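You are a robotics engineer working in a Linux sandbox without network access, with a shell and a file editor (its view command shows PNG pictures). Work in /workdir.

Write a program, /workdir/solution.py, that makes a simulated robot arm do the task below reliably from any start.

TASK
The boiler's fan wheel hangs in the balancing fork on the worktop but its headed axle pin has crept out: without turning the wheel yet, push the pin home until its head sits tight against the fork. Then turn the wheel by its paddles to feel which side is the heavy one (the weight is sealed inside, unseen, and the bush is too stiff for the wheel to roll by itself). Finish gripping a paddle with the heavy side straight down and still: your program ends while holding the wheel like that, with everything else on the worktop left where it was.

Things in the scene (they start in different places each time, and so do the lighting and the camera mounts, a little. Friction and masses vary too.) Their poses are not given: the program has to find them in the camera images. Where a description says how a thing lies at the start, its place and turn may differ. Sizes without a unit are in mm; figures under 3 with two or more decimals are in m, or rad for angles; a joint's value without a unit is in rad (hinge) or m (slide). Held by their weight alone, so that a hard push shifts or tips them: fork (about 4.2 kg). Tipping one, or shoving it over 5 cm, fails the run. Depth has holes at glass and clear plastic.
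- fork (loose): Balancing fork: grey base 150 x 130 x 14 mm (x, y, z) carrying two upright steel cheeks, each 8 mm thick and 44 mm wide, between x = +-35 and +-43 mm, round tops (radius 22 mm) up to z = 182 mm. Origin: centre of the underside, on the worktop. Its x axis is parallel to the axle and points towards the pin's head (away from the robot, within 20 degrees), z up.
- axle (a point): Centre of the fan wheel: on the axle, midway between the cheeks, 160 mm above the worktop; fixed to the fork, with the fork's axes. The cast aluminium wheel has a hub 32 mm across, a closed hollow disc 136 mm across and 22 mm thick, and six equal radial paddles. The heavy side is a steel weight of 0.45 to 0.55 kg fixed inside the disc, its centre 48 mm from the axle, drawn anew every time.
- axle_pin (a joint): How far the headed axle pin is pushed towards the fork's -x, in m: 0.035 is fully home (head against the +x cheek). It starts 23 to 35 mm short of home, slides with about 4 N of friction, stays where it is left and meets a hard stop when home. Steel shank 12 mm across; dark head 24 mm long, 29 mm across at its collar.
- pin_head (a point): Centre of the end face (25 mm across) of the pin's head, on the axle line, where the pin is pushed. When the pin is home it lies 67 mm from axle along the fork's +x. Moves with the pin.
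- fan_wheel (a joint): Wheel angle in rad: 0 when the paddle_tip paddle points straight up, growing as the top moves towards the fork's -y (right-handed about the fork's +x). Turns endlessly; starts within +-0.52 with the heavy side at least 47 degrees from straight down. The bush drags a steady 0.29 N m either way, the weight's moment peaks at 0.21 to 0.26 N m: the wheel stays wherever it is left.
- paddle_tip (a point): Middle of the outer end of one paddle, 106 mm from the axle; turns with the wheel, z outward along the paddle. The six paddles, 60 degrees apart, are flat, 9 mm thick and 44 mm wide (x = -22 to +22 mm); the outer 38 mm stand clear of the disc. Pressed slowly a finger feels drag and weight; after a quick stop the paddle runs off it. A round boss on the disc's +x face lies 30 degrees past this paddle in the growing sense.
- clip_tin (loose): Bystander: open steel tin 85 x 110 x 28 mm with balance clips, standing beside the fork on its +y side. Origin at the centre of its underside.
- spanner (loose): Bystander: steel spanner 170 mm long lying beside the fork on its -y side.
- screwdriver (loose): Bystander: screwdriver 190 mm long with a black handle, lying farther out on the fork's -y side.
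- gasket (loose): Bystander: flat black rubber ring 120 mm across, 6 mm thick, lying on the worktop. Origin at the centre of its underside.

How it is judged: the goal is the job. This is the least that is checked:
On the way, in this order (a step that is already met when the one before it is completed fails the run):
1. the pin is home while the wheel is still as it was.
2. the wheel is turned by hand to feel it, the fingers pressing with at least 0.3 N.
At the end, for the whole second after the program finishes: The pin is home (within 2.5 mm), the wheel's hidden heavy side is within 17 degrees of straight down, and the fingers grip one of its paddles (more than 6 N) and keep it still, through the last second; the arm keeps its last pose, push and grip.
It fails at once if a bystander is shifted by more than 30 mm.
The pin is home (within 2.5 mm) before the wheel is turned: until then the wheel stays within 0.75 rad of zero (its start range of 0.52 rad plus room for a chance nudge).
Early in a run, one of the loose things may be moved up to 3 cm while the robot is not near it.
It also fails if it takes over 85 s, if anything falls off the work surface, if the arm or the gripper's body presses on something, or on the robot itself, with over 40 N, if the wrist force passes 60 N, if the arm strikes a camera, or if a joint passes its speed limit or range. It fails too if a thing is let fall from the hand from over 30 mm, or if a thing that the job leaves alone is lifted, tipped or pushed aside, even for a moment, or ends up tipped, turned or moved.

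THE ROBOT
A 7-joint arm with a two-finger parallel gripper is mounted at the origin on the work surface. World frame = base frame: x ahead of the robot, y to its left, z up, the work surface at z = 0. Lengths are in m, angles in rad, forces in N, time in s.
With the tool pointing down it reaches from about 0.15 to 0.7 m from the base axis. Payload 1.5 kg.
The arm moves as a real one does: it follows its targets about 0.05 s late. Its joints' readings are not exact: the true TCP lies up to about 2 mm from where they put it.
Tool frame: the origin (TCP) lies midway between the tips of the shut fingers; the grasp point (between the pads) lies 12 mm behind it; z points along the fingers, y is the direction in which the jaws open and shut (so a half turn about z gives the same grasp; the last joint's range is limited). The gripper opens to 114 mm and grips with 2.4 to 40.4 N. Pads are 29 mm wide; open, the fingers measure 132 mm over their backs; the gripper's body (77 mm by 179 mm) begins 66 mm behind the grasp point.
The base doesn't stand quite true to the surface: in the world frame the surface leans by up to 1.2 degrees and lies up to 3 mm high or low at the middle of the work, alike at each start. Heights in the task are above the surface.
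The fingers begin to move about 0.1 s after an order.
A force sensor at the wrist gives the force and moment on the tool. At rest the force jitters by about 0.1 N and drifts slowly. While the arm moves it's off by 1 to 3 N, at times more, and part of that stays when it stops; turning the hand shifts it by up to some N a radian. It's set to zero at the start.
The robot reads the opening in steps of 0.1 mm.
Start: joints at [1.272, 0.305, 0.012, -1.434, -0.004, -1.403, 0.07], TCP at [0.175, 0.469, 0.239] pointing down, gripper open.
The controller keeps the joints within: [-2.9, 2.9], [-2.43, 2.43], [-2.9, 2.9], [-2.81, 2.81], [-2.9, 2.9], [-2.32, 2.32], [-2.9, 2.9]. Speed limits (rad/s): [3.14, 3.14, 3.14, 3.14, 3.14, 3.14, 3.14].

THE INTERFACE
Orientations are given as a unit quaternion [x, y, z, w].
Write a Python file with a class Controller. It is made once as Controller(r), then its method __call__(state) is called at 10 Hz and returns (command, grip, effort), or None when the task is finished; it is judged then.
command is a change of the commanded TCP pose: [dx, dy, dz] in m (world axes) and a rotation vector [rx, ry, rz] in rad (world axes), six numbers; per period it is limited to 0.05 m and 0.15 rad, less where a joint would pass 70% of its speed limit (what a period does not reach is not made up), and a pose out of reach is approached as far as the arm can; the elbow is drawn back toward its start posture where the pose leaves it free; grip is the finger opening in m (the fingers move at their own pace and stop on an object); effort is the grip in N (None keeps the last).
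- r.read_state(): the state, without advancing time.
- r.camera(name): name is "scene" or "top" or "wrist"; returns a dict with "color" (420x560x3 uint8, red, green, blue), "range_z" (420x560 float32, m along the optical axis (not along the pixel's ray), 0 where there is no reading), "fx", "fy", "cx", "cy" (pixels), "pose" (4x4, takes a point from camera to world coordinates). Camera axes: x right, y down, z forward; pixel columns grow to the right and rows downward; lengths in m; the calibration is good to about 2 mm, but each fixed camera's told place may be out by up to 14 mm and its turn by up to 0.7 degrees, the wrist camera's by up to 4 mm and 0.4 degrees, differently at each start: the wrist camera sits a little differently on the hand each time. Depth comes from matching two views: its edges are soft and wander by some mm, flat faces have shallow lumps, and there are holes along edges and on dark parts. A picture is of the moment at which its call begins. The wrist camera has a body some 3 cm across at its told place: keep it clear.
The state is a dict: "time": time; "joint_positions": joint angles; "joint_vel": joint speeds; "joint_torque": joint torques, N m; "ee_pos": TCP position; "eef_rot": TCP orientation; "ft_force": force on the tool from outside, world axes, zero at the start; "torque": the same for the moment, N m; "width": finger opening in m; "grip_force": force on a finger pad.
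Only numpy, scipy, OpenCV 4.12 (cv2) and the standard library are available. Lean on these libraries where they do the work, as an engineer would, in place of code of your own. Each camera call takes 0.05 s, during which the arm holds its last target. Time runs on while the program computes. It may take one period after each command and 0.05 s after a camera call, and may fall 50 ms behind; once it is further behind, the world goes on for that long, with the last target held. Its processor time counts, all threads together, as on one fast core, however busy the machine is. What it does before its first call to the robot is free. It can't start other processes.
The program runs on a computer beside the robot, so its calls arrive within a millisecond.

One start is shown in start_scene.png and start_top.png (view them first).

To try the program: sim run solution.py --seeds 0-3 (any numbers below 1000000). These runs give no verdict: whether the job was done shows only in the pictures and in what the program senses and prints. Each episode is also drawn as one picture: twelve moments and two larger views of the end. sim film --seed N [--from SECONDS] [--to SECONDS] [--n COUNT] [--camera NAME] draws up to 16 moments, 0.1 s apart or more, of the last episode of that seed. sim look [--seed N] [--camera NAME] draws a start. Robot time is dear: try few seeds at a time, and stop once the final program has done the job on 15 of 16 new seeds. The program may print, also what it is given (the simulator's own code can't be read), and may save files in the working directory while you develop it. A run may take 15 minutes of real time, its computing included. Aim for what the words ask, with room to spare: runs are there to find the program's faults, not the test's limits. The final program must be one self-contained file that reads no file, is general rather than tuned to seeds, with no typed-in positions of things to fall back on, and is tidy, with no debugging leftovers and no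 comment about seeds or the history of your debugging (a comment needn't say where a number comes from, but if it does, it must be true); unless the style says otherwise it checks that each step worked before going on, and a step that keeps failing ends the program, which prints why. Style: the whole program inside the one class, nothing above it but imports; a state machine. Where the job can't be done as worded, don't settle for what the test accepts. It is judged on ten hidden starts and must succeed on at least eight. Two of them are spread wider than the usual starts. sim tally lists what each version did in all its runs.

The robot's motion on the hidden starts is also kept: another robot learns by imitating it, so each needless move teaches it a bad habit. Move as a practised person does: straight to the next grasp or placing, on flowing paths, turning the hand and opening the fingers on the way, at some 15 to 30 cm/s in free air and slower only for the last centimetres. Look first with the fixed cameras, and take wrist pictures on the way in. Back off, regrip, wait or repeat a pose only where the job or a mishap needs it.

View /workdir/start_scene.png

View /workdir/start_top.png

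```bash
cd /workdir; ls -la; sim --help; sim run --help; sim look --help; sim film --help; python3 -c "import numpy,scipy,cv2;print(numpy.__version__,scipy.__version__)"; python3 -c "import matplotlib"; nproc
```

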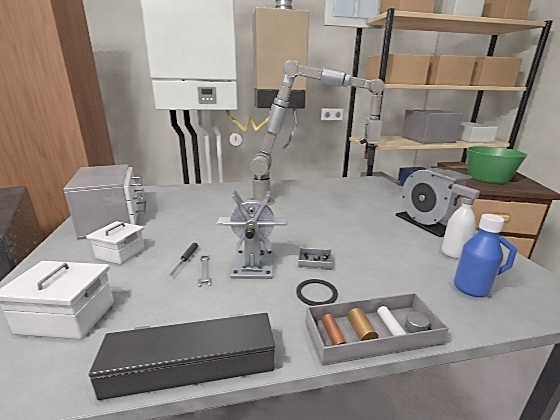

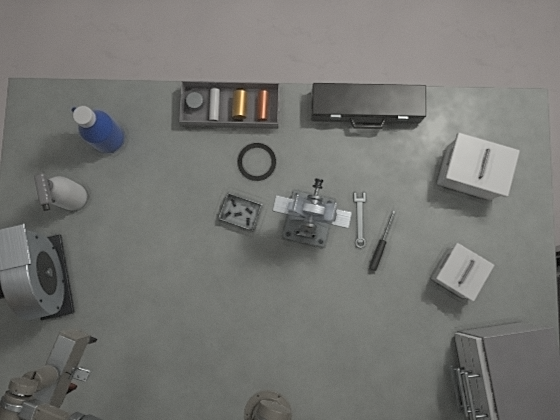

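```text
total 636
drwxr-xr-x  3 agent agent   4096 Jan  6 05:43 .
drwxr-xr-x 23 root  root    4096 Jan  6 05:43 ..
drwxr-xr-x  2 agent agent   4096 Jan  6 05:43 pics
-rw-r--r--  1 agent agent 343157 Jan  1  1970 start_scene.png
-rw-r--r--  1 agent agent 291814 Jan  1  1970 start_top.png
usage: sim [-h] {run,look,film,tally} ...

positional arguments:
  {run,look,film,tally}

options:
  -h, --help            show this help message and exit
usage: sim run [-h] [--seeds SEEDS] [--film] program

positional arguments:
  program

options:
  -h, --help     show this help message and exit
  --seeds SEEDS
  --film
usage: sim look [-h] [--seed SEED] [--camera CAMERA]

options:
  -h, --help       show this help message and exit
  --seed SEED
  --camera CAMERA
usage: sim film [-h] [--seed SEED] [--from START] [--to STOP] [--n N]
                [--camera CAMERA]

options:
  -h, --help       show this help message and exit
  --seed SEED
  --from START
  --to STOP
  --n N
  --camera CAMERA
2.3.5 1.16.1
4
Traceback (most recent call last):
  File "<string>", line 1, in <module>
    import matplotlib
ModuleNotFoundError: No module named 'matplotlib'
```

```bash
cd /workdir; mkdir -p dev data; cat > dev/cap.py <<'E'
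import numpy as np, pickle, os, time
class Controller:
    def __init__(s,r):
        s.r=r
    def __call__(s,st):
        d={n:s.r.camera(n) for n in ("scene","top","wrist")}
        d['state']=st
        k=int(abs(d['top']['pose'][0,3])*1e7)
        pickle.dump(d,open(f'/workdir/data/cap_{k}.pkl','wb'))
        print(k,st)
        for n in ("scene","top","wrist"): print(n,[d[n][q] for q in ('fx','fy','cx','cy')],d[n]['pose'].round(3))
        return None
E
sim run dev/cap.py --seeds 0-5; ls data pics
```

```text
seed 0: ran (1.45 s)
  peaks (forces smoothed over 0.04 s; joint_speed as a share of its limit): {'wrist_N': 0.28, 'joint_speed': 0.0}
  printed:
    4100512 {'time': 0.0, 'joint_positions': array([ 1.27387515e+00,  3.04912900e-01,  1.44595543e-02, -1.43874624e+00,
            9.43092381e-04, -1.40025689e+00,  6.94395074e-02]), 'joint_vel': array([-3.61314824e-03, -1.40884201e-03, -1.32435675e-03,  3.34960806e-05,
           -3.37405204e-03,  7.88076197e-04, -1.69176821e-03]), 'joint_torque': array([-3.20696199e-01, -1.99065540e+01, -7.05874391e-01,  8.30156028e+00,
           -3.68098345e-01, -3.41196085e-03,  2.04706802e-02]), 'ee_pos': array([0.17086158, 0.46881854, 0.23648287]), 'eef_rot': array([ 0.82019645,  0.57207476, -0.00254673, -0.00133142]), 'ft_force': array([0., 0., 0.]), 'torque': array([-0.00402182, -0.00260146, -0.00604945]), 'grip_force': 0.0, 'width': 0.11424}
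    scene [304.7732368543347, 304.7732368543347, 283.8633253513099, 209.5291440065095] [[ 0.23   0.388 -0.893  1.428]
     [ 0.973 -0.085  0.214 -0.217]
     [ 0.007 -0.918 -0.397  0.562]
     [ 0.     0.     0.     1.   ]]
    top [536.6645870872917, 536.6645870872917, 269.8626899833558, 212.27926247480255] [[-0.013 -0.994  0.112  0.41 ]
     [-1.     0.013 -0.002 -0.02 ]
     [ 0.    -0.112 -0.994  1.613]
     [ 0.     0.     0.     1.   ]]
    wrist [337.9110028904642, 337.9110028904642, 279.1915755648047, 206.7809810399136] [[ 0.939 -0.331 -0.095  0.184]
     [-0.344 -0.906 -0.246  0.543]
     [-0.005  0.263 -0.965  0.401]
     [ 0.     0.     0.     1.   ]]
seed 1: ran (1.45 s)
  peaks (forces smoothed over 0.04 s; joint_speed as a share of its limit): {'wrist_N': 0.28, 'joint_speed': 0.0}
  printed:
    3828391 {'time': 0.0, 'joint_positions': array([ 1.27387814e+00,  3.04915642e-01,  1.44553821e-02, -1.43874921e+00,
            9.43937495e-04, -1.40024898e+00,  6.94335941e-02]), 'joint_vel': array([-0.00343597, -0.00095886,  0.00098734,  0.0010817 , -0.00322196,
           -0.00013164, -0.00134464]), 'joint_torque': array([-3.17698454e-01, -1.98842479e+01, -6.95151050e-01,  8.32811316e+00,
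           -3.48228381e-01,  5.15513265e-03,  2.01214271e-02]), 'ee_pos': array([0.17086209, 0.46881965, 0.23648049]), 'eef_rot': array([ 0.82019509,  0.57207671, -0.00254576, -0.00133197]), 'ft_force': array([0., 0., 0.]), 'torque': array([ 0.00596966, -0.0136583 ,  0.00404095]), 'grip_force': 0.0, 'width': 0.11424}
    scene [304.7732368543347, 304.7732368543347, 283.8633253513099, 209.5291440065095] [[ 0.255  0.361 -0.897  1.434]
     [ 0.967 -0.086  0.24  -0.236]
     [ 0.01  -0.929 -0.371  0.515]
     [ 0.     0.     0.     1.   ]]
    top [536.6645870872917, 536.6645870872917, 269.8626899833558, 212.27926247480255] [[-0.02  -0.993  0.119  0.383]
     [-1.     0.021  0.007 -0.006]
     [-0.01  -0.119 -0.993  1.628]
     [ 0.     0.     0.     1.   ]]
    wrist [337.9110028904642, 337.9110028904642, 279.1915755648047, 206.7809810399136] [[ 0.939 -0.331 -0.095  0.184]
     [-0.344 -0.906 -0.246  0.543]
     [-0.005  0.263 -0.965  0.401]
     [ 0.     0.     0.     1.   ]]
seed 2: ran (1.45 s)
  peaks (forces smoothed over 0.04 s; joint_speed as a share of its limit): {'wrist_N': 0.28, 'joint_speed': 0.0}
  printed:
    4014602 {'time': 0.0, 'joint_positions': array([ 1.27388217e+00,  3.04915744e-01,  1.44573063e-02, -1.43874652e+00,
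            9.40682612e-04, -1.40024658e+00,  6.94355879e-02]), 'joint_vel': array([-0.00164618, -0.00047542,  0.00040524, -0.00084984, -0.00337153,
           -0.00074988, -0.00171918]), 'joint_torque': array([-3.21098609e-01, -1.99047224e+01, -7.28489235e-01,  8.30131698e+00,
           -3.61987359e-01, -1.89807965e-03, -3.65686076e-03]), 'ee_pos': array([0.17086089, 0.46882221, 0.23648148]), 'eef_rot': array([ 0.82019383,  0.57207852, -0.00254299, -0.00133251]), 'ft_force': array([0., 0., 0.]), 'torque': array([ 0.00150344,  0.00784353, -0.00427188]), 'grip_force': 0.0, 'width': 0.11424}
    scene [304.7732368543347, 304.7732368543347, 283.8633253513099, 209.5291440065095] [[ 0.214  0.38  -0.9    1.445]
     [ 0.977 -0.101  0.19  -0.205]
     [-0.018 -0.919 -0.393  0.539]
     [ 0.     0.     0.     1.   ]]
    top [536.6645870872917, 536.6645870872917, 269.8626899833558, 212.27926247480255] [[ 0.013 -0.993  0.12   0.401]
     [-1.    -0.016 -0.017  0.007]
     [ 0.019 -0.12  -0.993  1.642]
     [ 0.     0.     0.     1.   ]]
    wrist [337.9110028904642, 337.9110028904642, 279.1915755648047, 206.7809810399136] [[ 0.939 -0.331 -0.095  0.184]
     [-0.344 -0.906 -0.246  0.543]
     [-0.005  0.263 -0.965  0.401]
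     [ 0.     0.     0.     1.   ]]
seed 3: ran (1.45 s)
  peaks (forces smoothed over 0.04 s; joint_speed as a share of its limit): {'wrist_N': 0.28, 'joint_speed': 0.0}
  printed:
    4135483 {'time': 0.0, 'joint_positions': array([ 1.27387926e+00,  3.04915206e-01,  1.44543182e-02, -1.43874686e+00,
            9.47963989e-04, -1.40025056e+00,  6.94365313e-02]), 'joint_vel': array([-0.00227865, -0.00023629, -0.00056   , -0.00056773, -0.00395856,
           -0.00178859, -0.00187719]), 'joint_torque': array([-2.98452134e-01, -1.98951969e+01, -7.16843481e-01,  8.28094590e+00,
           -3.62567276e-01,  1.10489229e-02,  2.47767992e-02]), 'ee_pos': array([0.17086089, 0.46882032, 0.23648147]), 'eef_rot': array([ 0.82019609,  0.57207527, -0.00254644, -0.00133376]), 'ft_force': array([0., 0., 0.]), 'torque': array([-0.00397307, -0.00552328, -0.00844606]), 'grip_force': 0.0, 'width': 0.11424}
    scene [304.7732368543347, 304.7732368543347, 283.8633253513099, 209.5291440065095] [[ 0.224  0.386 -0.895  1.446]
     [ 0.975 -0.099  0.201 -0.218]
     [-0.011 -0.917 -0.398  0.541]
     [ 0.     0.     0.     1.   ]]
    top [536.6645870872917, 536.6645870872917, 269.8626899833558, 212.27926247480255] [[ 2.400e-02 -9.950e-01  9.200e-02  4.140e-01]
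     [-1.000e+00 -2.300e-02  3.000e-03 -9.000e-03]
     [-1.000e-03 -9.200e-02 -9.960e-01  1.641e+00]
     [ 0.000e+00  0.000e+00  0.000e+00  1.000e+00]]
    wrist [337.9110028904642, 337.9110028904642, 279.1915755648047, 206.7809810399136] [[ 0.939 -0.331 -0.095  0.184]
     [-0.344 -0.906 -0.246  0.543]
     [-0.005  0.263 -0.965  0.401]
     [ 0.     0.     0.     1.   ]]
seed 4: ran (1.45 s)
  peaks (forces smoothed over 0.04 s; joint_speed as a share of its limit): {'wrist_N': 0.28, 'joint_speed': 0.0}
  printed:
    3855341 {'time': 0.0, 'joint_positions': array([ 1.27387884e+00,  3.04915768e-01,  1.44564615e-02, -1.43874446e+00,
            9.44561560e-04, -1.40025076e+00,  6.94300392e-02]), 'joint_vel': array([-0.00275181, -0.00144509, -0.00087714,  0.00031926, -0.00349385,
           -0.00129407, -0.00188033]), 'joint_torque': array([-3.13093689e-01, -1.99227748e+01, -7.24994843e-01,  8.30540765e+00,
           -3.72714584e-01,  2.74674070e-02, -9.06050331e-03]), 'ee_pos': array([0.17086147, 0.46882126, 0.23648212]), 'eef_rot': array([ 0.82019361,  0.57207883, -0.00254494, -0.00133323]), 'ft_force': array([0., 0., 0.]), 'torque': array([ 0.01568785, -0.01126767,  0.01684695]), 'grip_force': 0.0, 'width': 0.11424}
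    scene [304.7732368543347, 304.7732368543347, 283.8633253513099, 209.5291440065095] [[ 0.224  0.358 -0.907  1.443]
     [ 0.975 -0.095  0.203 -0.196]
     [-0.013 -0.929 -0.37   0.548]
     [ 0.     0.     0.     1.   ]]
    top [536.6645870872917, 536.6645870872917, 269.8626899833558, 212.27926247480255] [[ 0.007 -0.993  0.121  0.386]
     [-1.    -0.005  0.013 -0.021]
     [-0.012 -0.121 -0.993  1.628]
     [ 0.     0.     0.     1.   ]]
    wrist [337.9110028904642, 337.9110028904642, 279.1915755648047, 206.7809810399136] [[ 0.939 -0.331 -0.095  0.184]
     [-0.344 -0.906 -0.246  0.543]
     [-0.005  0.263 -0.965  0.401]
     [ 0.     0.     0.     1.   ]]
seed 5: ran (1.45 s)
  peaks (forces smoothed over 0.04 s; joint_speed as a share of its limit): {'wrist_N': 0.28, 'joint_speed': 0.0}
  printed:
    3968177 {'time': 0.0, 'joint_positions': array([ 1.27387949e+00,  3.04912596e-01,  1.44556836e-02, -1.43875142e+00,
            9.45129878e-04, -1.40025452e+00,  6.94291330e-02]), 'joint_vel': array([-2.99579151e-03, -1.98108267e-03,  4.75719375e-05,  1.46077797e-05,
           -3.42447327e-03, -2.57953802e-03, -2.58283145e-03]), 'joint_torque': array([-3.03789883e-01, -1.99281925e+01, -7.04550977e-01,  8.27067854e+00,
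           -3.76739767e-01, -7.43775586e-03,  2.95734499e-02]), 'ee_pos': array([0.1708602 , 0.46881744, 0.23648116]), 'eef_rot': array([ 0.82019339,  0.57207914, -0.00254797, -0.00133097]), 'ft_force': array([0., 0., 0.]), 'torque': array([-0.0013258 ,  0.00354876,  0.00568869]), 'grip_force': 0.0, 'width': 0.11424}
    scene [304.7732368543347, 304.7732368543347, 283.8633253513099, 209.5291440065095] [[ 0.226  0.374 -0.899  1.438]
     [ 0.974 -0.074  0.214 -0.224]
     [ 0.013 -0.924 -0.382  0.544]
     [ 0.     0.     0.     1.   ]]
    top [536.6645870872917, 536.6645870872917, 269.8626899833558, 212.27926247480255] [[-0.021 -0.994  0.11   0.397]
     [-1.     0.02  -0.015  0.003]
     [ 0.013 -0.11  -0.994  1.618]
     [ 0.     0.     0.     1.   ]]
    wrist [337.9110028904642, 337.9110028904642, 279.1915755648047, 206.7809810399136] [[ 0.939 -0.331 -0.095  0.184]
     [-0.344 -0.906 -0.246  0.543]
     [-0.005  0.263 -0.965  0.401]
     [ 0.     0.     0.     1.   ]]
6 run
data:
cap_3828391.pkl
cap_3855341.pkl
cap_3968177.pkl
cap_4014602.pkl
cap_4100512.pkl
cap_4135483.pkl

pics:
```

```bash
cd /workdir; cat > dev/v1.py <<'E'
import numpy as np,pickle,cv2,glob
rows=[]
def cloud(c):
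    z=c['range_z'];v,u=np.indices(z.shape)
    P=np.stack([(u-c['cx'])/c['fx']*z,(v-c['cy'])/c['fy']*z,z],-1)
    return P@c['pose'][:3,:3].T+c['pose'][:3,3]
for k in [4100512,3828391,4014602,4135483]:
    d=pickle.load(open(f'data/cap_{k}.pkl','rb'));row=[]
    P=cloud(d['top']);m=(P[...,2]>.15)&(P[...,2]<.3)&(abs(P[...,1])<.25)&(P[...,0]>.25)&(P[...,0]<.8)
    c0=np.median(P[m],0);c0[2]=.14;print(c0)
    for n in('top','scene'):
        c=d[n];p=np.linalg.inv(c['pose'])@np.r_[c0,1];u=int(p[0]/p[2]*c['fx']+c['cx']);v=int(p[1]/p[2]*c['fx']+c['cy'])
        s=np.s_[v-55:v+55,u-55:u+55]
        P=cloud(c)
        h=P[...,2]/.28 if n=='top' else (P[...,0]-c0[0]+.12)/.24
        im=cv2.applyColorMap((h.clip(0,1)*255).astype('u1'),cv2.COLORMAP_TURBO);im[c['range_z']==0]=0
        row+=[cv2.resize(c['color'][s][...,::-1],None,fx=4,fy=4,interpolation=cv2.INTER_CUBIC),cv2.resize(im[s],None,fx=4,fy=4,interpolation=0)]
    rows.append(np.hstack(row))
cv2.imwrite('pics/a.png',np.vstack(rows))
E
python3 dev/v1.py; sim look --seed 0 --camera wrist;  sim look --seed 1
```

View /workdir/pics/a.png

```text
[0.52511001 0.0326315  0.14      ]
[0.50367674 0.0892181  0.14      ]
[ 0.56654154 -0.09460649  0.14      ]
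[ 0.48264348 -0.0157416   0.14      ]
picture: /workdir/pics/look_1.png
picture: /workdir/pics/look_2.png
```

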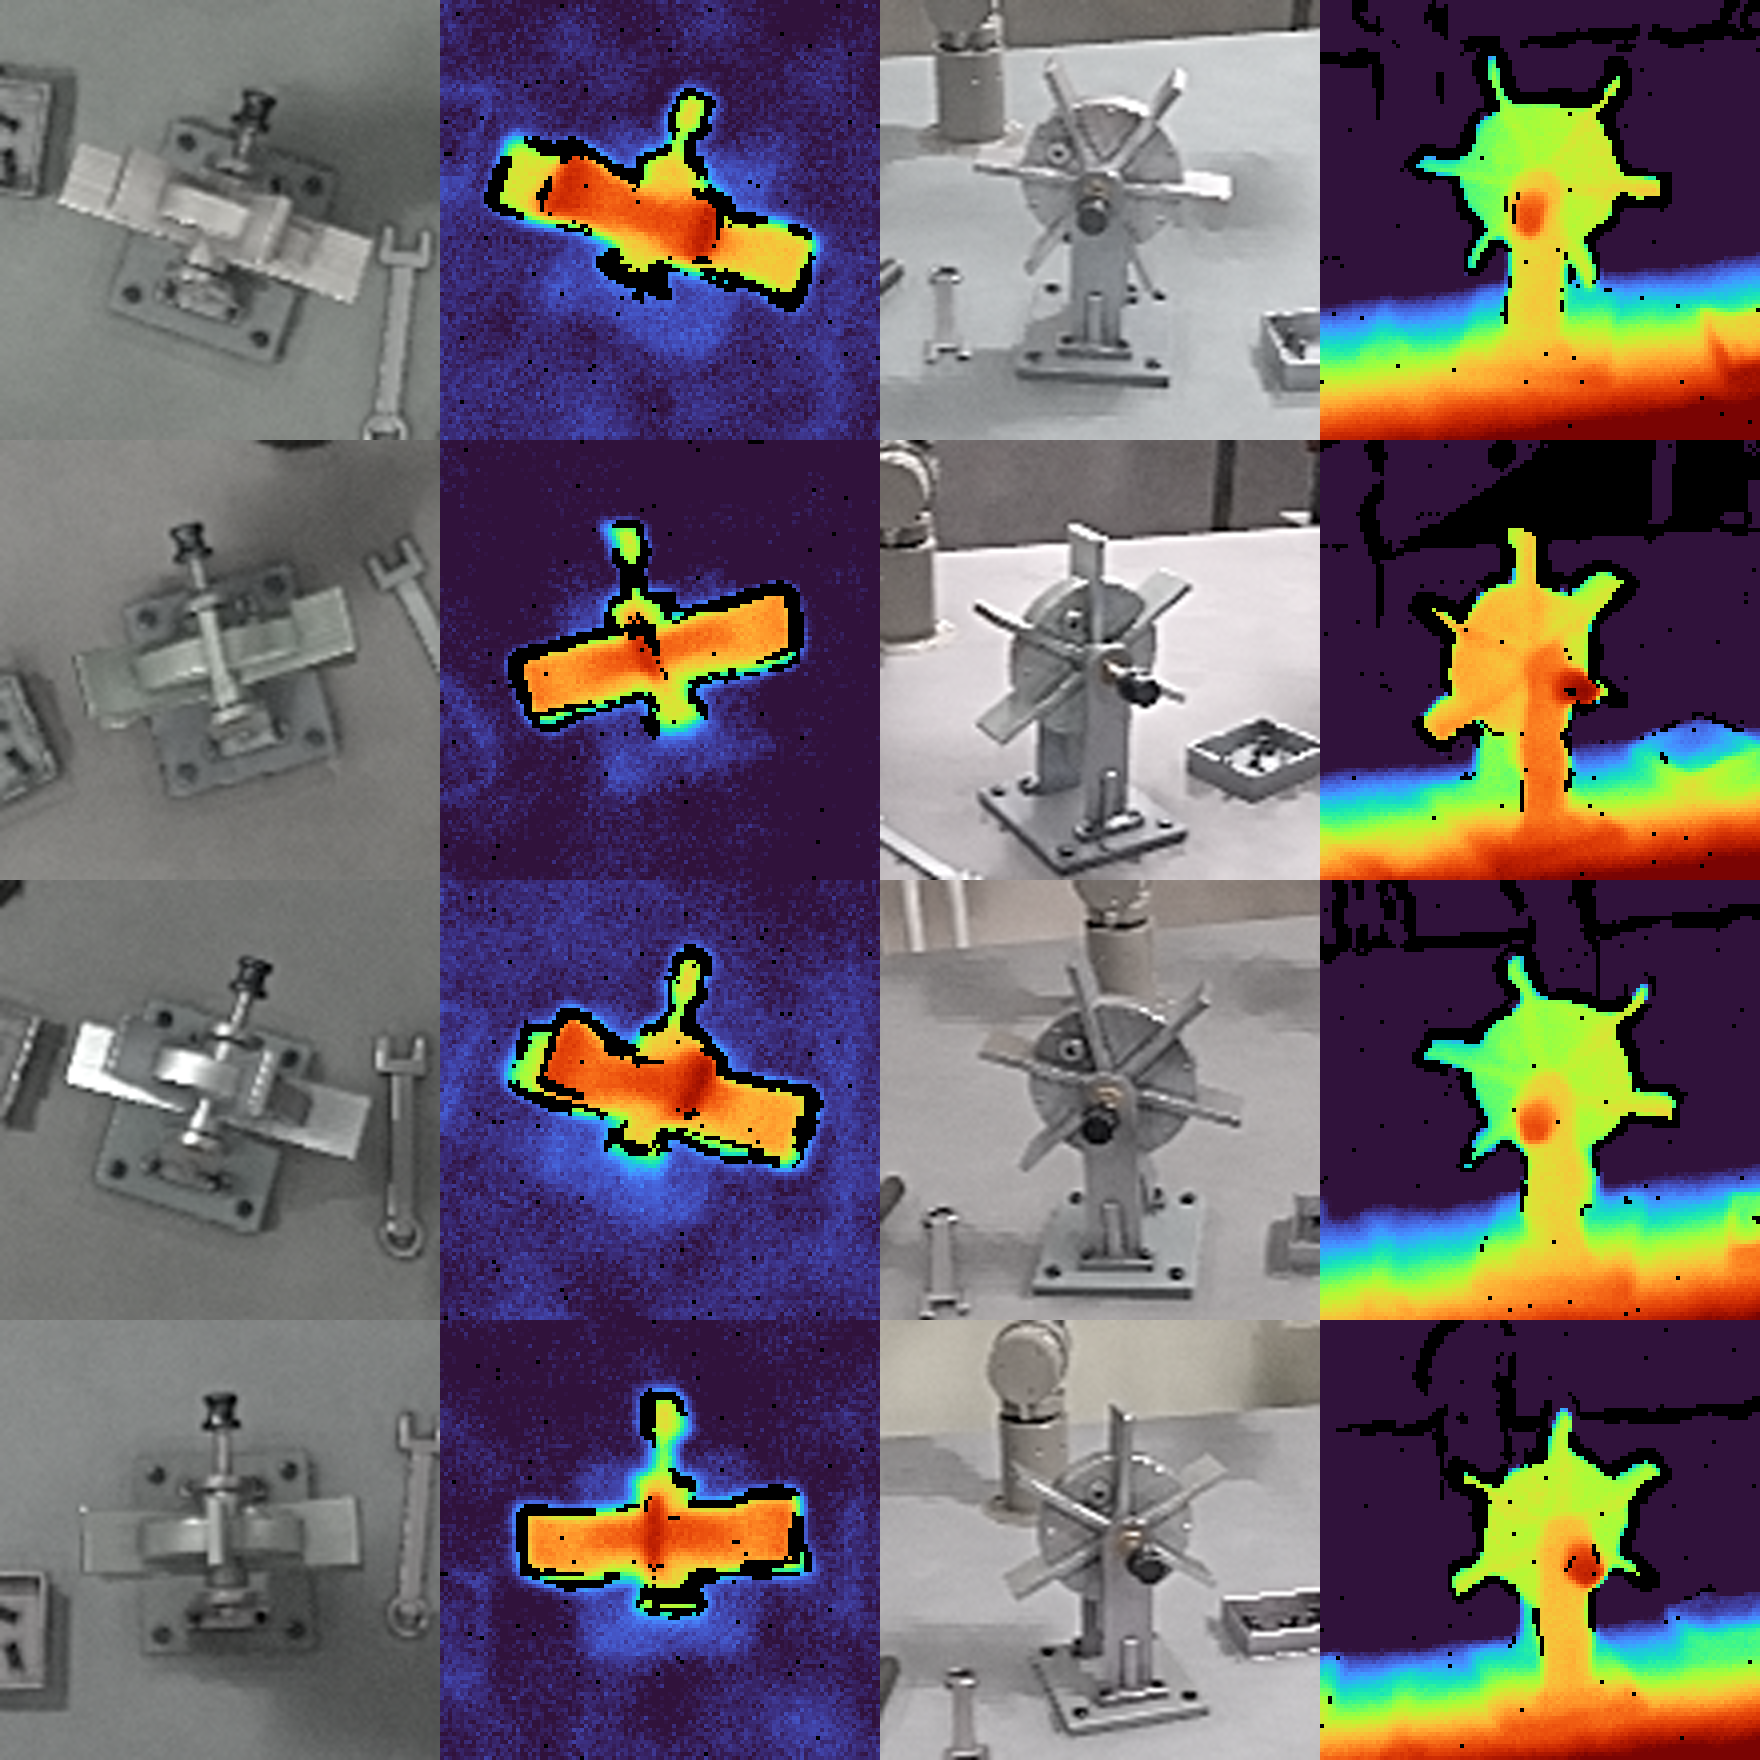

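```bash
cd /workdir; cat > dev/per.py <<'E'
import numpy as np, cv2, pickle
from scipy.optimize import least_squares
from scipy.spatial.transform import Rotation as R
def cloud(c):
    z=c['range_z'];v,u=np.indices(z.shape)
    P=np.stack([(u-c['cx'])/c['fx']*z,(v-c['cy'])/c['fy']*z,z],-1)
    return P@c['pose'][:3,:3].T+c['pose'][:3,3]
def ext(*d):
    d=np.array(d);return np.sqrt((np.maximum(d,0)**2).sum(0))+np.minimum(d.max(0),0)
def local(p,P):
    c,s=np.cos(p[3]),np.sin(p[3]);Q=P-p[:3]
    return c*Q[:,0]+s*Q[:,1],-s*Q[:,0]+c*Q[:,1],Q[:,2]
def sdf(p,P):
    x,y,z=local(p,P);r=np.hypot(y,z);ax=abs(x)
    a=(np.arctan2(-y,z)-p[4]+np.pi/6)%(np.pi/3)-np.pi/6
    return np.min([ext(r-.068,ax-.011),ext(r*np.cos(a)-.106,abs(r*np.sin(a))-.0045,ax-.022),
      ext(r-.016,ax-.03),ext(np.hypot(y,np.maximum(z,0))-.022,abs(ax-.039)-.004),
      ext(r-.006,abs(x-p[5])-.05),ext(r-.013,abs(x-.055-p[5])-.012)],0)
def fit(p,P,sc=.003,n=12):
    o=least_squares(sdf,p,args=(P,),loss='cauchy',f_scale=sc,x_scale=[1,1,1,12,12,2],max_nfev=n)
    return o.x,o.cost/len(P)/sc**2,np.mean(abs(o.fun)<sc)
def coarse(c):
    P=cloud(c);m=(c['range_z']>0)&(P[...,2]>.125)&(P[...,2]<.3)&(P[...,0]>.2)&(P[...,0]<.85)&(abs(P[...,1])<.45)
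    n,l,st,_=cv2.connectedComponentsWithStats(cv2.dilate(m.astype('u1'),np.ones((3,3))))
    out=[]
    for i in range(1,n):
        if st[i,4]<300: continue
        Q=P[m&(l==i)];(cx,cy),(w,h),_=cv2.minAreaRect(Q[:,:2].astype('f4'))
        if not .15<max(w,h)<.27: continue
        e,V=np.linalg.eigh(np.cov(Q[:,:2].T));yaw=np.arctan(V[1,0]/V[0,0]);Q=Q[::max(1,len(Q)//600)]
        for th in(-.35,0,.35): out.append(fit(np.r_[np.median(Q[:,:2],0),.16,yaw,th,.03],Q,.005))
    return sorted(out,key=lambda o:o[1])
E
cat > dev/t1.py <<'E'
from per import *
import time
np.set_printoptions(precision=4,suppress=True)
for k in [4100512,3828391,4014602,4135483,3855341,3968177]:
    d=pickle.load(open(f'data/cap_{k}.pkl','rb'));t=time.time()
    o=coarse(d['top']);print(k,time.time()-t)
    for q in o[:6]:print('  ',*q)
    p=o[0][0];P=cloud(d['scene'])[d['scene']['range_z']>0];x,y,z=local(p,P);P=P[(abs(x)<.13)&(abs(y)<.14)&(z>-.1)&(z<.14)][::3]
    print('  S',*min((fit(np.r_[p[:4],th,.03],P,.004) for th in(-.35,0,.35)),key=lambda o:o[1]))
E
python3 dev/t1.py
```

```text
4100512 0.1207120418548584
   [ 0.5246  0.0374  0.1655 -0.2775  0.4276  0.0402] 0.2580044910452 0.7831149927219796
   [ 0.5245  0.0372  0.1655 -0.2766 -0.6192  0.04  ] 0.2580234233622365 0.7860262008733624
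   [ 0.5248  0.0375  0.1654 -0.2827  0.4278  0.0406] 0.258111209547245 0.784570596797671
  S [ 0.5167  0.0326  0.177  -0.3345 -0.6182 -1.0756] 0.3026121005542294 0.8074766355140187
3828391 0.1126096248626709
   [0.5061 0.0959 0.157  0.2252 0.0472 0.03  ] 0.17711435063025488 0.8415300546448088
   [0.506  0.096  0.1572 0.2115 0.056  0.03  ] 0.17732703813430195 0.8397085610200364
   [0.5064 0.0955 0.1579 0.2638 0.0261 0.03  ] 0.18010422464801337 0.8415300546448088
  S [ 0.5258  0.065   0.1554  0.2415  0.0303 -1.0486] 0.3061677730616934 0.7953667953667953
4014602 0.08852267265319824
   [ 0.5701 -0.086   0.1659 -0.2316  0.2347  0.0274] 0.22950189621407152 0.8222565687789799
   [ 0.57   -0.0862  0.166  -0.2353  0.2349  0.0274] 0.22955001343386966 0.8145285935085008
   [ 0.5694 -0.0887  0.1686 -0.1969 -0.7985  0.0289] 0.2589676330688339 0.7820710973724884
  S [ 0.5765 -0.0915  0.154  -0.2924  0.2474  0.0279] 0.3940338199620293 0.6157989228007181
4135483 0.10605096817016602
   [ 0.4847 -0.0163  0.163   0.101  -0.086   0.0339] 0.21646765990917313 0.8168776371308016
   [ 0.4847 -0.0163  0.1626  0.1086 -0.0786  0.0327] 0.21658072043725965 0.8135021097046413
   [ 0.4846 -0.0156  0.1639  0.074  -0.0361  0.0335] 0.22548103071177475 0.8067510548523207
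  S [ 0.4794 -0.0083  0.1537  0.078  -0.0978  0.0304] 0.2272013700130732 0.8191964285714286
3855341 0.06637239456176758
   [ 0.5223 -0.0728  0.1514 -0.3214 -0.1651  0.03  ] 0.1765096740903111 0.8643344709897611
   [ 0.5222 -0.0723  0.1512 -0.3277 -0.1631  0.03  ] 0.1766519130496595 0.871160409556314
   [ 0.518  -0.0865  0.18   -0.2864  0.529   0.03  ] 0.26856967739352844 0.7081911262798635
  S [ 0.5241 -0.0805  0.1706 -0.2659 -0.1386 -1.1338] 0.3287892282239738 0.8070175438596491
3968177 0.09200429916381836
   [ 0.4932 -0.0357  0.1546 -0.1079 -0.1208  0.0284] 0.232066845321899 0.8025210084033614
   [ 0.4927 -0.0354  0.156  -0.1247 -0.1432  0.0275] 0.2328717950918413 0.7974789915966387
   [ 0.4944 -0.0309  0.1703 -0.1552  0.479   0.0332] 0.4405787485235513 0.5394957983193277
  S [ 0.4976 -0.0427  0.1662 -0.1483 -0.0935  0.0299] 0.21925495277004733 0.8273809523809523
```

```bash
cd /workdir; cat > dev/base.py <<'E'
class Base:
    def __init__(s,r):
        s.r=r;s.st=r.read_state();s.p=s.st['ee_pos'].copy();s.R=R.from_quat(s.st['eef_rot']);s.g=s.run();s.log=[];s.pics=[];s.grip=.114;s.eff=20;s.tag=''
    def __call__(s,st):
        s.st=st;s.log.append(dict(st,tag=s.tag,cp=s.p.copy(),cq=s.R.as_quat()))
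        try: p,Rr=next(s.g)
        except StopIteration:
            pickle.dump((s.log,s.pics,s.m),open(f'/workdir/data/{s.name}.pkl','wb'));return None
        c=np.r_[p-s.p,(Rr*s.R.inv()).as_rotvec()];s.p,s.R=p,Rr
        return c,s.grip,s.eff
    def pose(s,xyz,tilt=0):
        F=R.from_euler('z',s.m[3]);return s.m[:3]+F.apply(xyz),F*R.from_euler('x',np.pi+tilt)
    def snap(s):
        c=s.r.camera('wrist');c['st']=s.st;c['tag']=s.tag;s.pics.append(c);return c
    def move(s,pose,T,snap=0):
        p0,R0=s.p,s.R;n=int(T*10);dr=(pose[1]*R0.inv()).as_rotvec()
        for i in range(1,n+1):
            u=i/n;u=u*u*(3-2*u)
            if snap and i%snap==0:s.snap()
            yield p0+u*(pose[0]-p0),R.from_rotvec(u*dr)*R0
    def wait(s,T):
        for i in range(int(T*10)): yield s.p,s.R
    def arc(s,r,a0,a1,T,k=1):
        n=int(T*10);v=np.minimum(1,np.minimum(np.arange(1,n+1),np.arange(n,0,-1))/4);u=np.cumsum(v)/v.sum()
        for a in a0+u*(a1-a0):
            if np.linalg.norm(s.st['ft_force'])>30: return
            yield s.pose([0,-r*np.sin(a),r*np.cos(a)],k*a)
E
cat dev/per.py dev/base.py - > dev/p1.py <<'E'
class Controller(Base):
    def run(s):
        c=s.r.camera('top');s.name='p1_%d'%int(c['pose'][0,3]*1e7);s.m=coarse(c)[0][0];s.grip=0
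        s.tag='up';yield from s.move((s.p+[.05,-.04,.08],s.R),.8)
        s.tag='go';yield from s.move(s.pose([0,0,.16]),2.6,3)
        s.tag='w';yield from s.wait(1);s.snap()
        s.tag='go2';yield from s.move(s.pose([.135,0,.12]),1,3)
        s.tag='go3';yield from s.move(s.pose([.145,0,.03]),1,3)
        s.tag='w';yield from s.wait(1);s.snap()
        s.tag='b';yield from s.move(s.pose([.1,0,.16]),1)
        yield from s.move(s.pose([0,0,.14]),1)
        s.tag='w';yield from s.wait(1)
        for y,T in((.05,2),(-.05,4),(0,.6)):
            s.tag='lin';yield from s.move(s.pose([0,y,.14]),T)
            s.tag='w';yield from s.wait(.8)
        for a,b,T in((0,.8,2),(.8,-.8,4),(-.8,0,2)):
            s.tag='arc';yield from s.arc(.14,a,b,T)
            s.tag='w';yield from s.wait(.8)
E
sim run dev/p1.py --seeds 0; ls pics
cat > dev/plot.py <<'E'
import numpy as np,cv2
def plot(panels,fn,W=1500,H=230):
    out=[]
    for title,x,Y in panels:
        Y=np.array(Y,float).reshape(len(x),-1);x=np.array(x);im=np.full((H,W,3),255,'u1');lo,hi=Y.min(),Y.max()+1e-9
        fx=lambda v:(60+(v-x.min())/np.ptp(x)*(W-70));fy=lambda v:(H-20-(v-lo)/(hi-lo)*(H-35))
        def ticks(a,b,n):
            s=10**np.floor(np.log10((b-a)/n));s*=[k for k in(1,2,5,10) if (b-a)/s/k<=n][0];return np.arange(np.ceil(a/s),b/s)*s
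        for v in ticks(lo,hi,8): cv2.line(im,(60,int(fy(v))),(W,int(fy(v))),(220,)*3);cv2.putText(im,'%.3g'%v,(2,int(fy(v))+4),0,.4,(0,0,0))
        for v in ticks(x.min(),x.max(),30): cv2.line(im,(int(fx(v)),0),(int(fx(v)),H-20),(220,)*3);cv2.putText(im,'%.3g'%v,(int(fx(v))-8,H-5),0,.4,(0,0,0))
        for y,c in zip(Y.T,[(0,0,255),(0,160,0),(255,0,0),(0,0,0),(200,0,200),(0,160,200),(160,160,0)]): cv2.polylines(im,[np.c_[fx(x),fy(y)].astype('i4')],False,c,1,cv2.LINE_AA)
        cv2.putText(im,title,(70,14),0,.5,(0,0,0));out.append(im)
    cv2.imwrite(fn,np.vstack(out))
if __name__=='__main__':
    import sys,pickle
    L,pics,m=pickle.load(open(sys.argv[1],'rb'));A=lambda k:np.array([l[k] for l in L]);t=A('time')
    plot([(k,t,A(k)) for k in('ee_pos','ft_force','torque','joint_positions','grip_force','width')]+[('err',t,A('ee_pos')-A('cp'))],'pics/a.png')
    print([(round(l['time'],1),l['tag']) for i,l in enumerate(L) if l['tag']!=L[i-1]['tag']])
E
python3 dev/plot.py data/p1_4100512.pkl
cat > dev/v2.py <<'E'
from per import *
import sys
L,pics,m=pickle.load(open(sys.argv[1],'rb'));ims=[]
for c in pics[-12:]:
    im=cv2.applyColorMap(((cloud(c)[...,2]/.28).clip(0,1)*255).astype('u1'),cv2.COLORMAP_TURBO);im[c['range_z']==0]=0
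    ims.append(cv2.resize(np.hstack([c['color'][...,::-1],im]),None,fx=.6,fy=.6))
while len(ims)%3: ims.append(ims[0]*0)
cv2.imwrite('pics/b.png',np.vstack([np.hstack(ims[i:i+3]) for i in range(0,len(ims),3)]))
E
python3 dev/v2.py data/p1_4100512.pkl
```

View /workdir/pics/a.png

View /workdir/pics/b.png

```text
seed 0: ran (32.0 s, 0.05 s of it while the program computed)
  peaks (forces smoothed over 0.04 s; joint_speed as a share of its limit): {'wrist_N': 6.03, 'joint_speed': 0.28}
seed 0 drawn, picture: /workdir/pics/film_7_0.png
1 run
a.png
film_7_0.png
look_1.png
look_2.png
[(0.0, ''), (0.2, 'up'), (1.0, 'go'), (4.0, 'w'), (5.0, 'go2'), (6.2, 'go3'), (7.3, 'w'), (8.4, 'b'), (10.4, 'w'), (11.4, 'lin'), (13.4, 'w'), (14.2, 'lin'), (18.2, 'w'), (19.0, 'lin'), (19.6, 'w'), (20.4, 'arc'), (22.4, 'w'), (23.2, 'arc'), (27.2, 'w'), (28.0, 'arc'), (30.0, 'w')]
```

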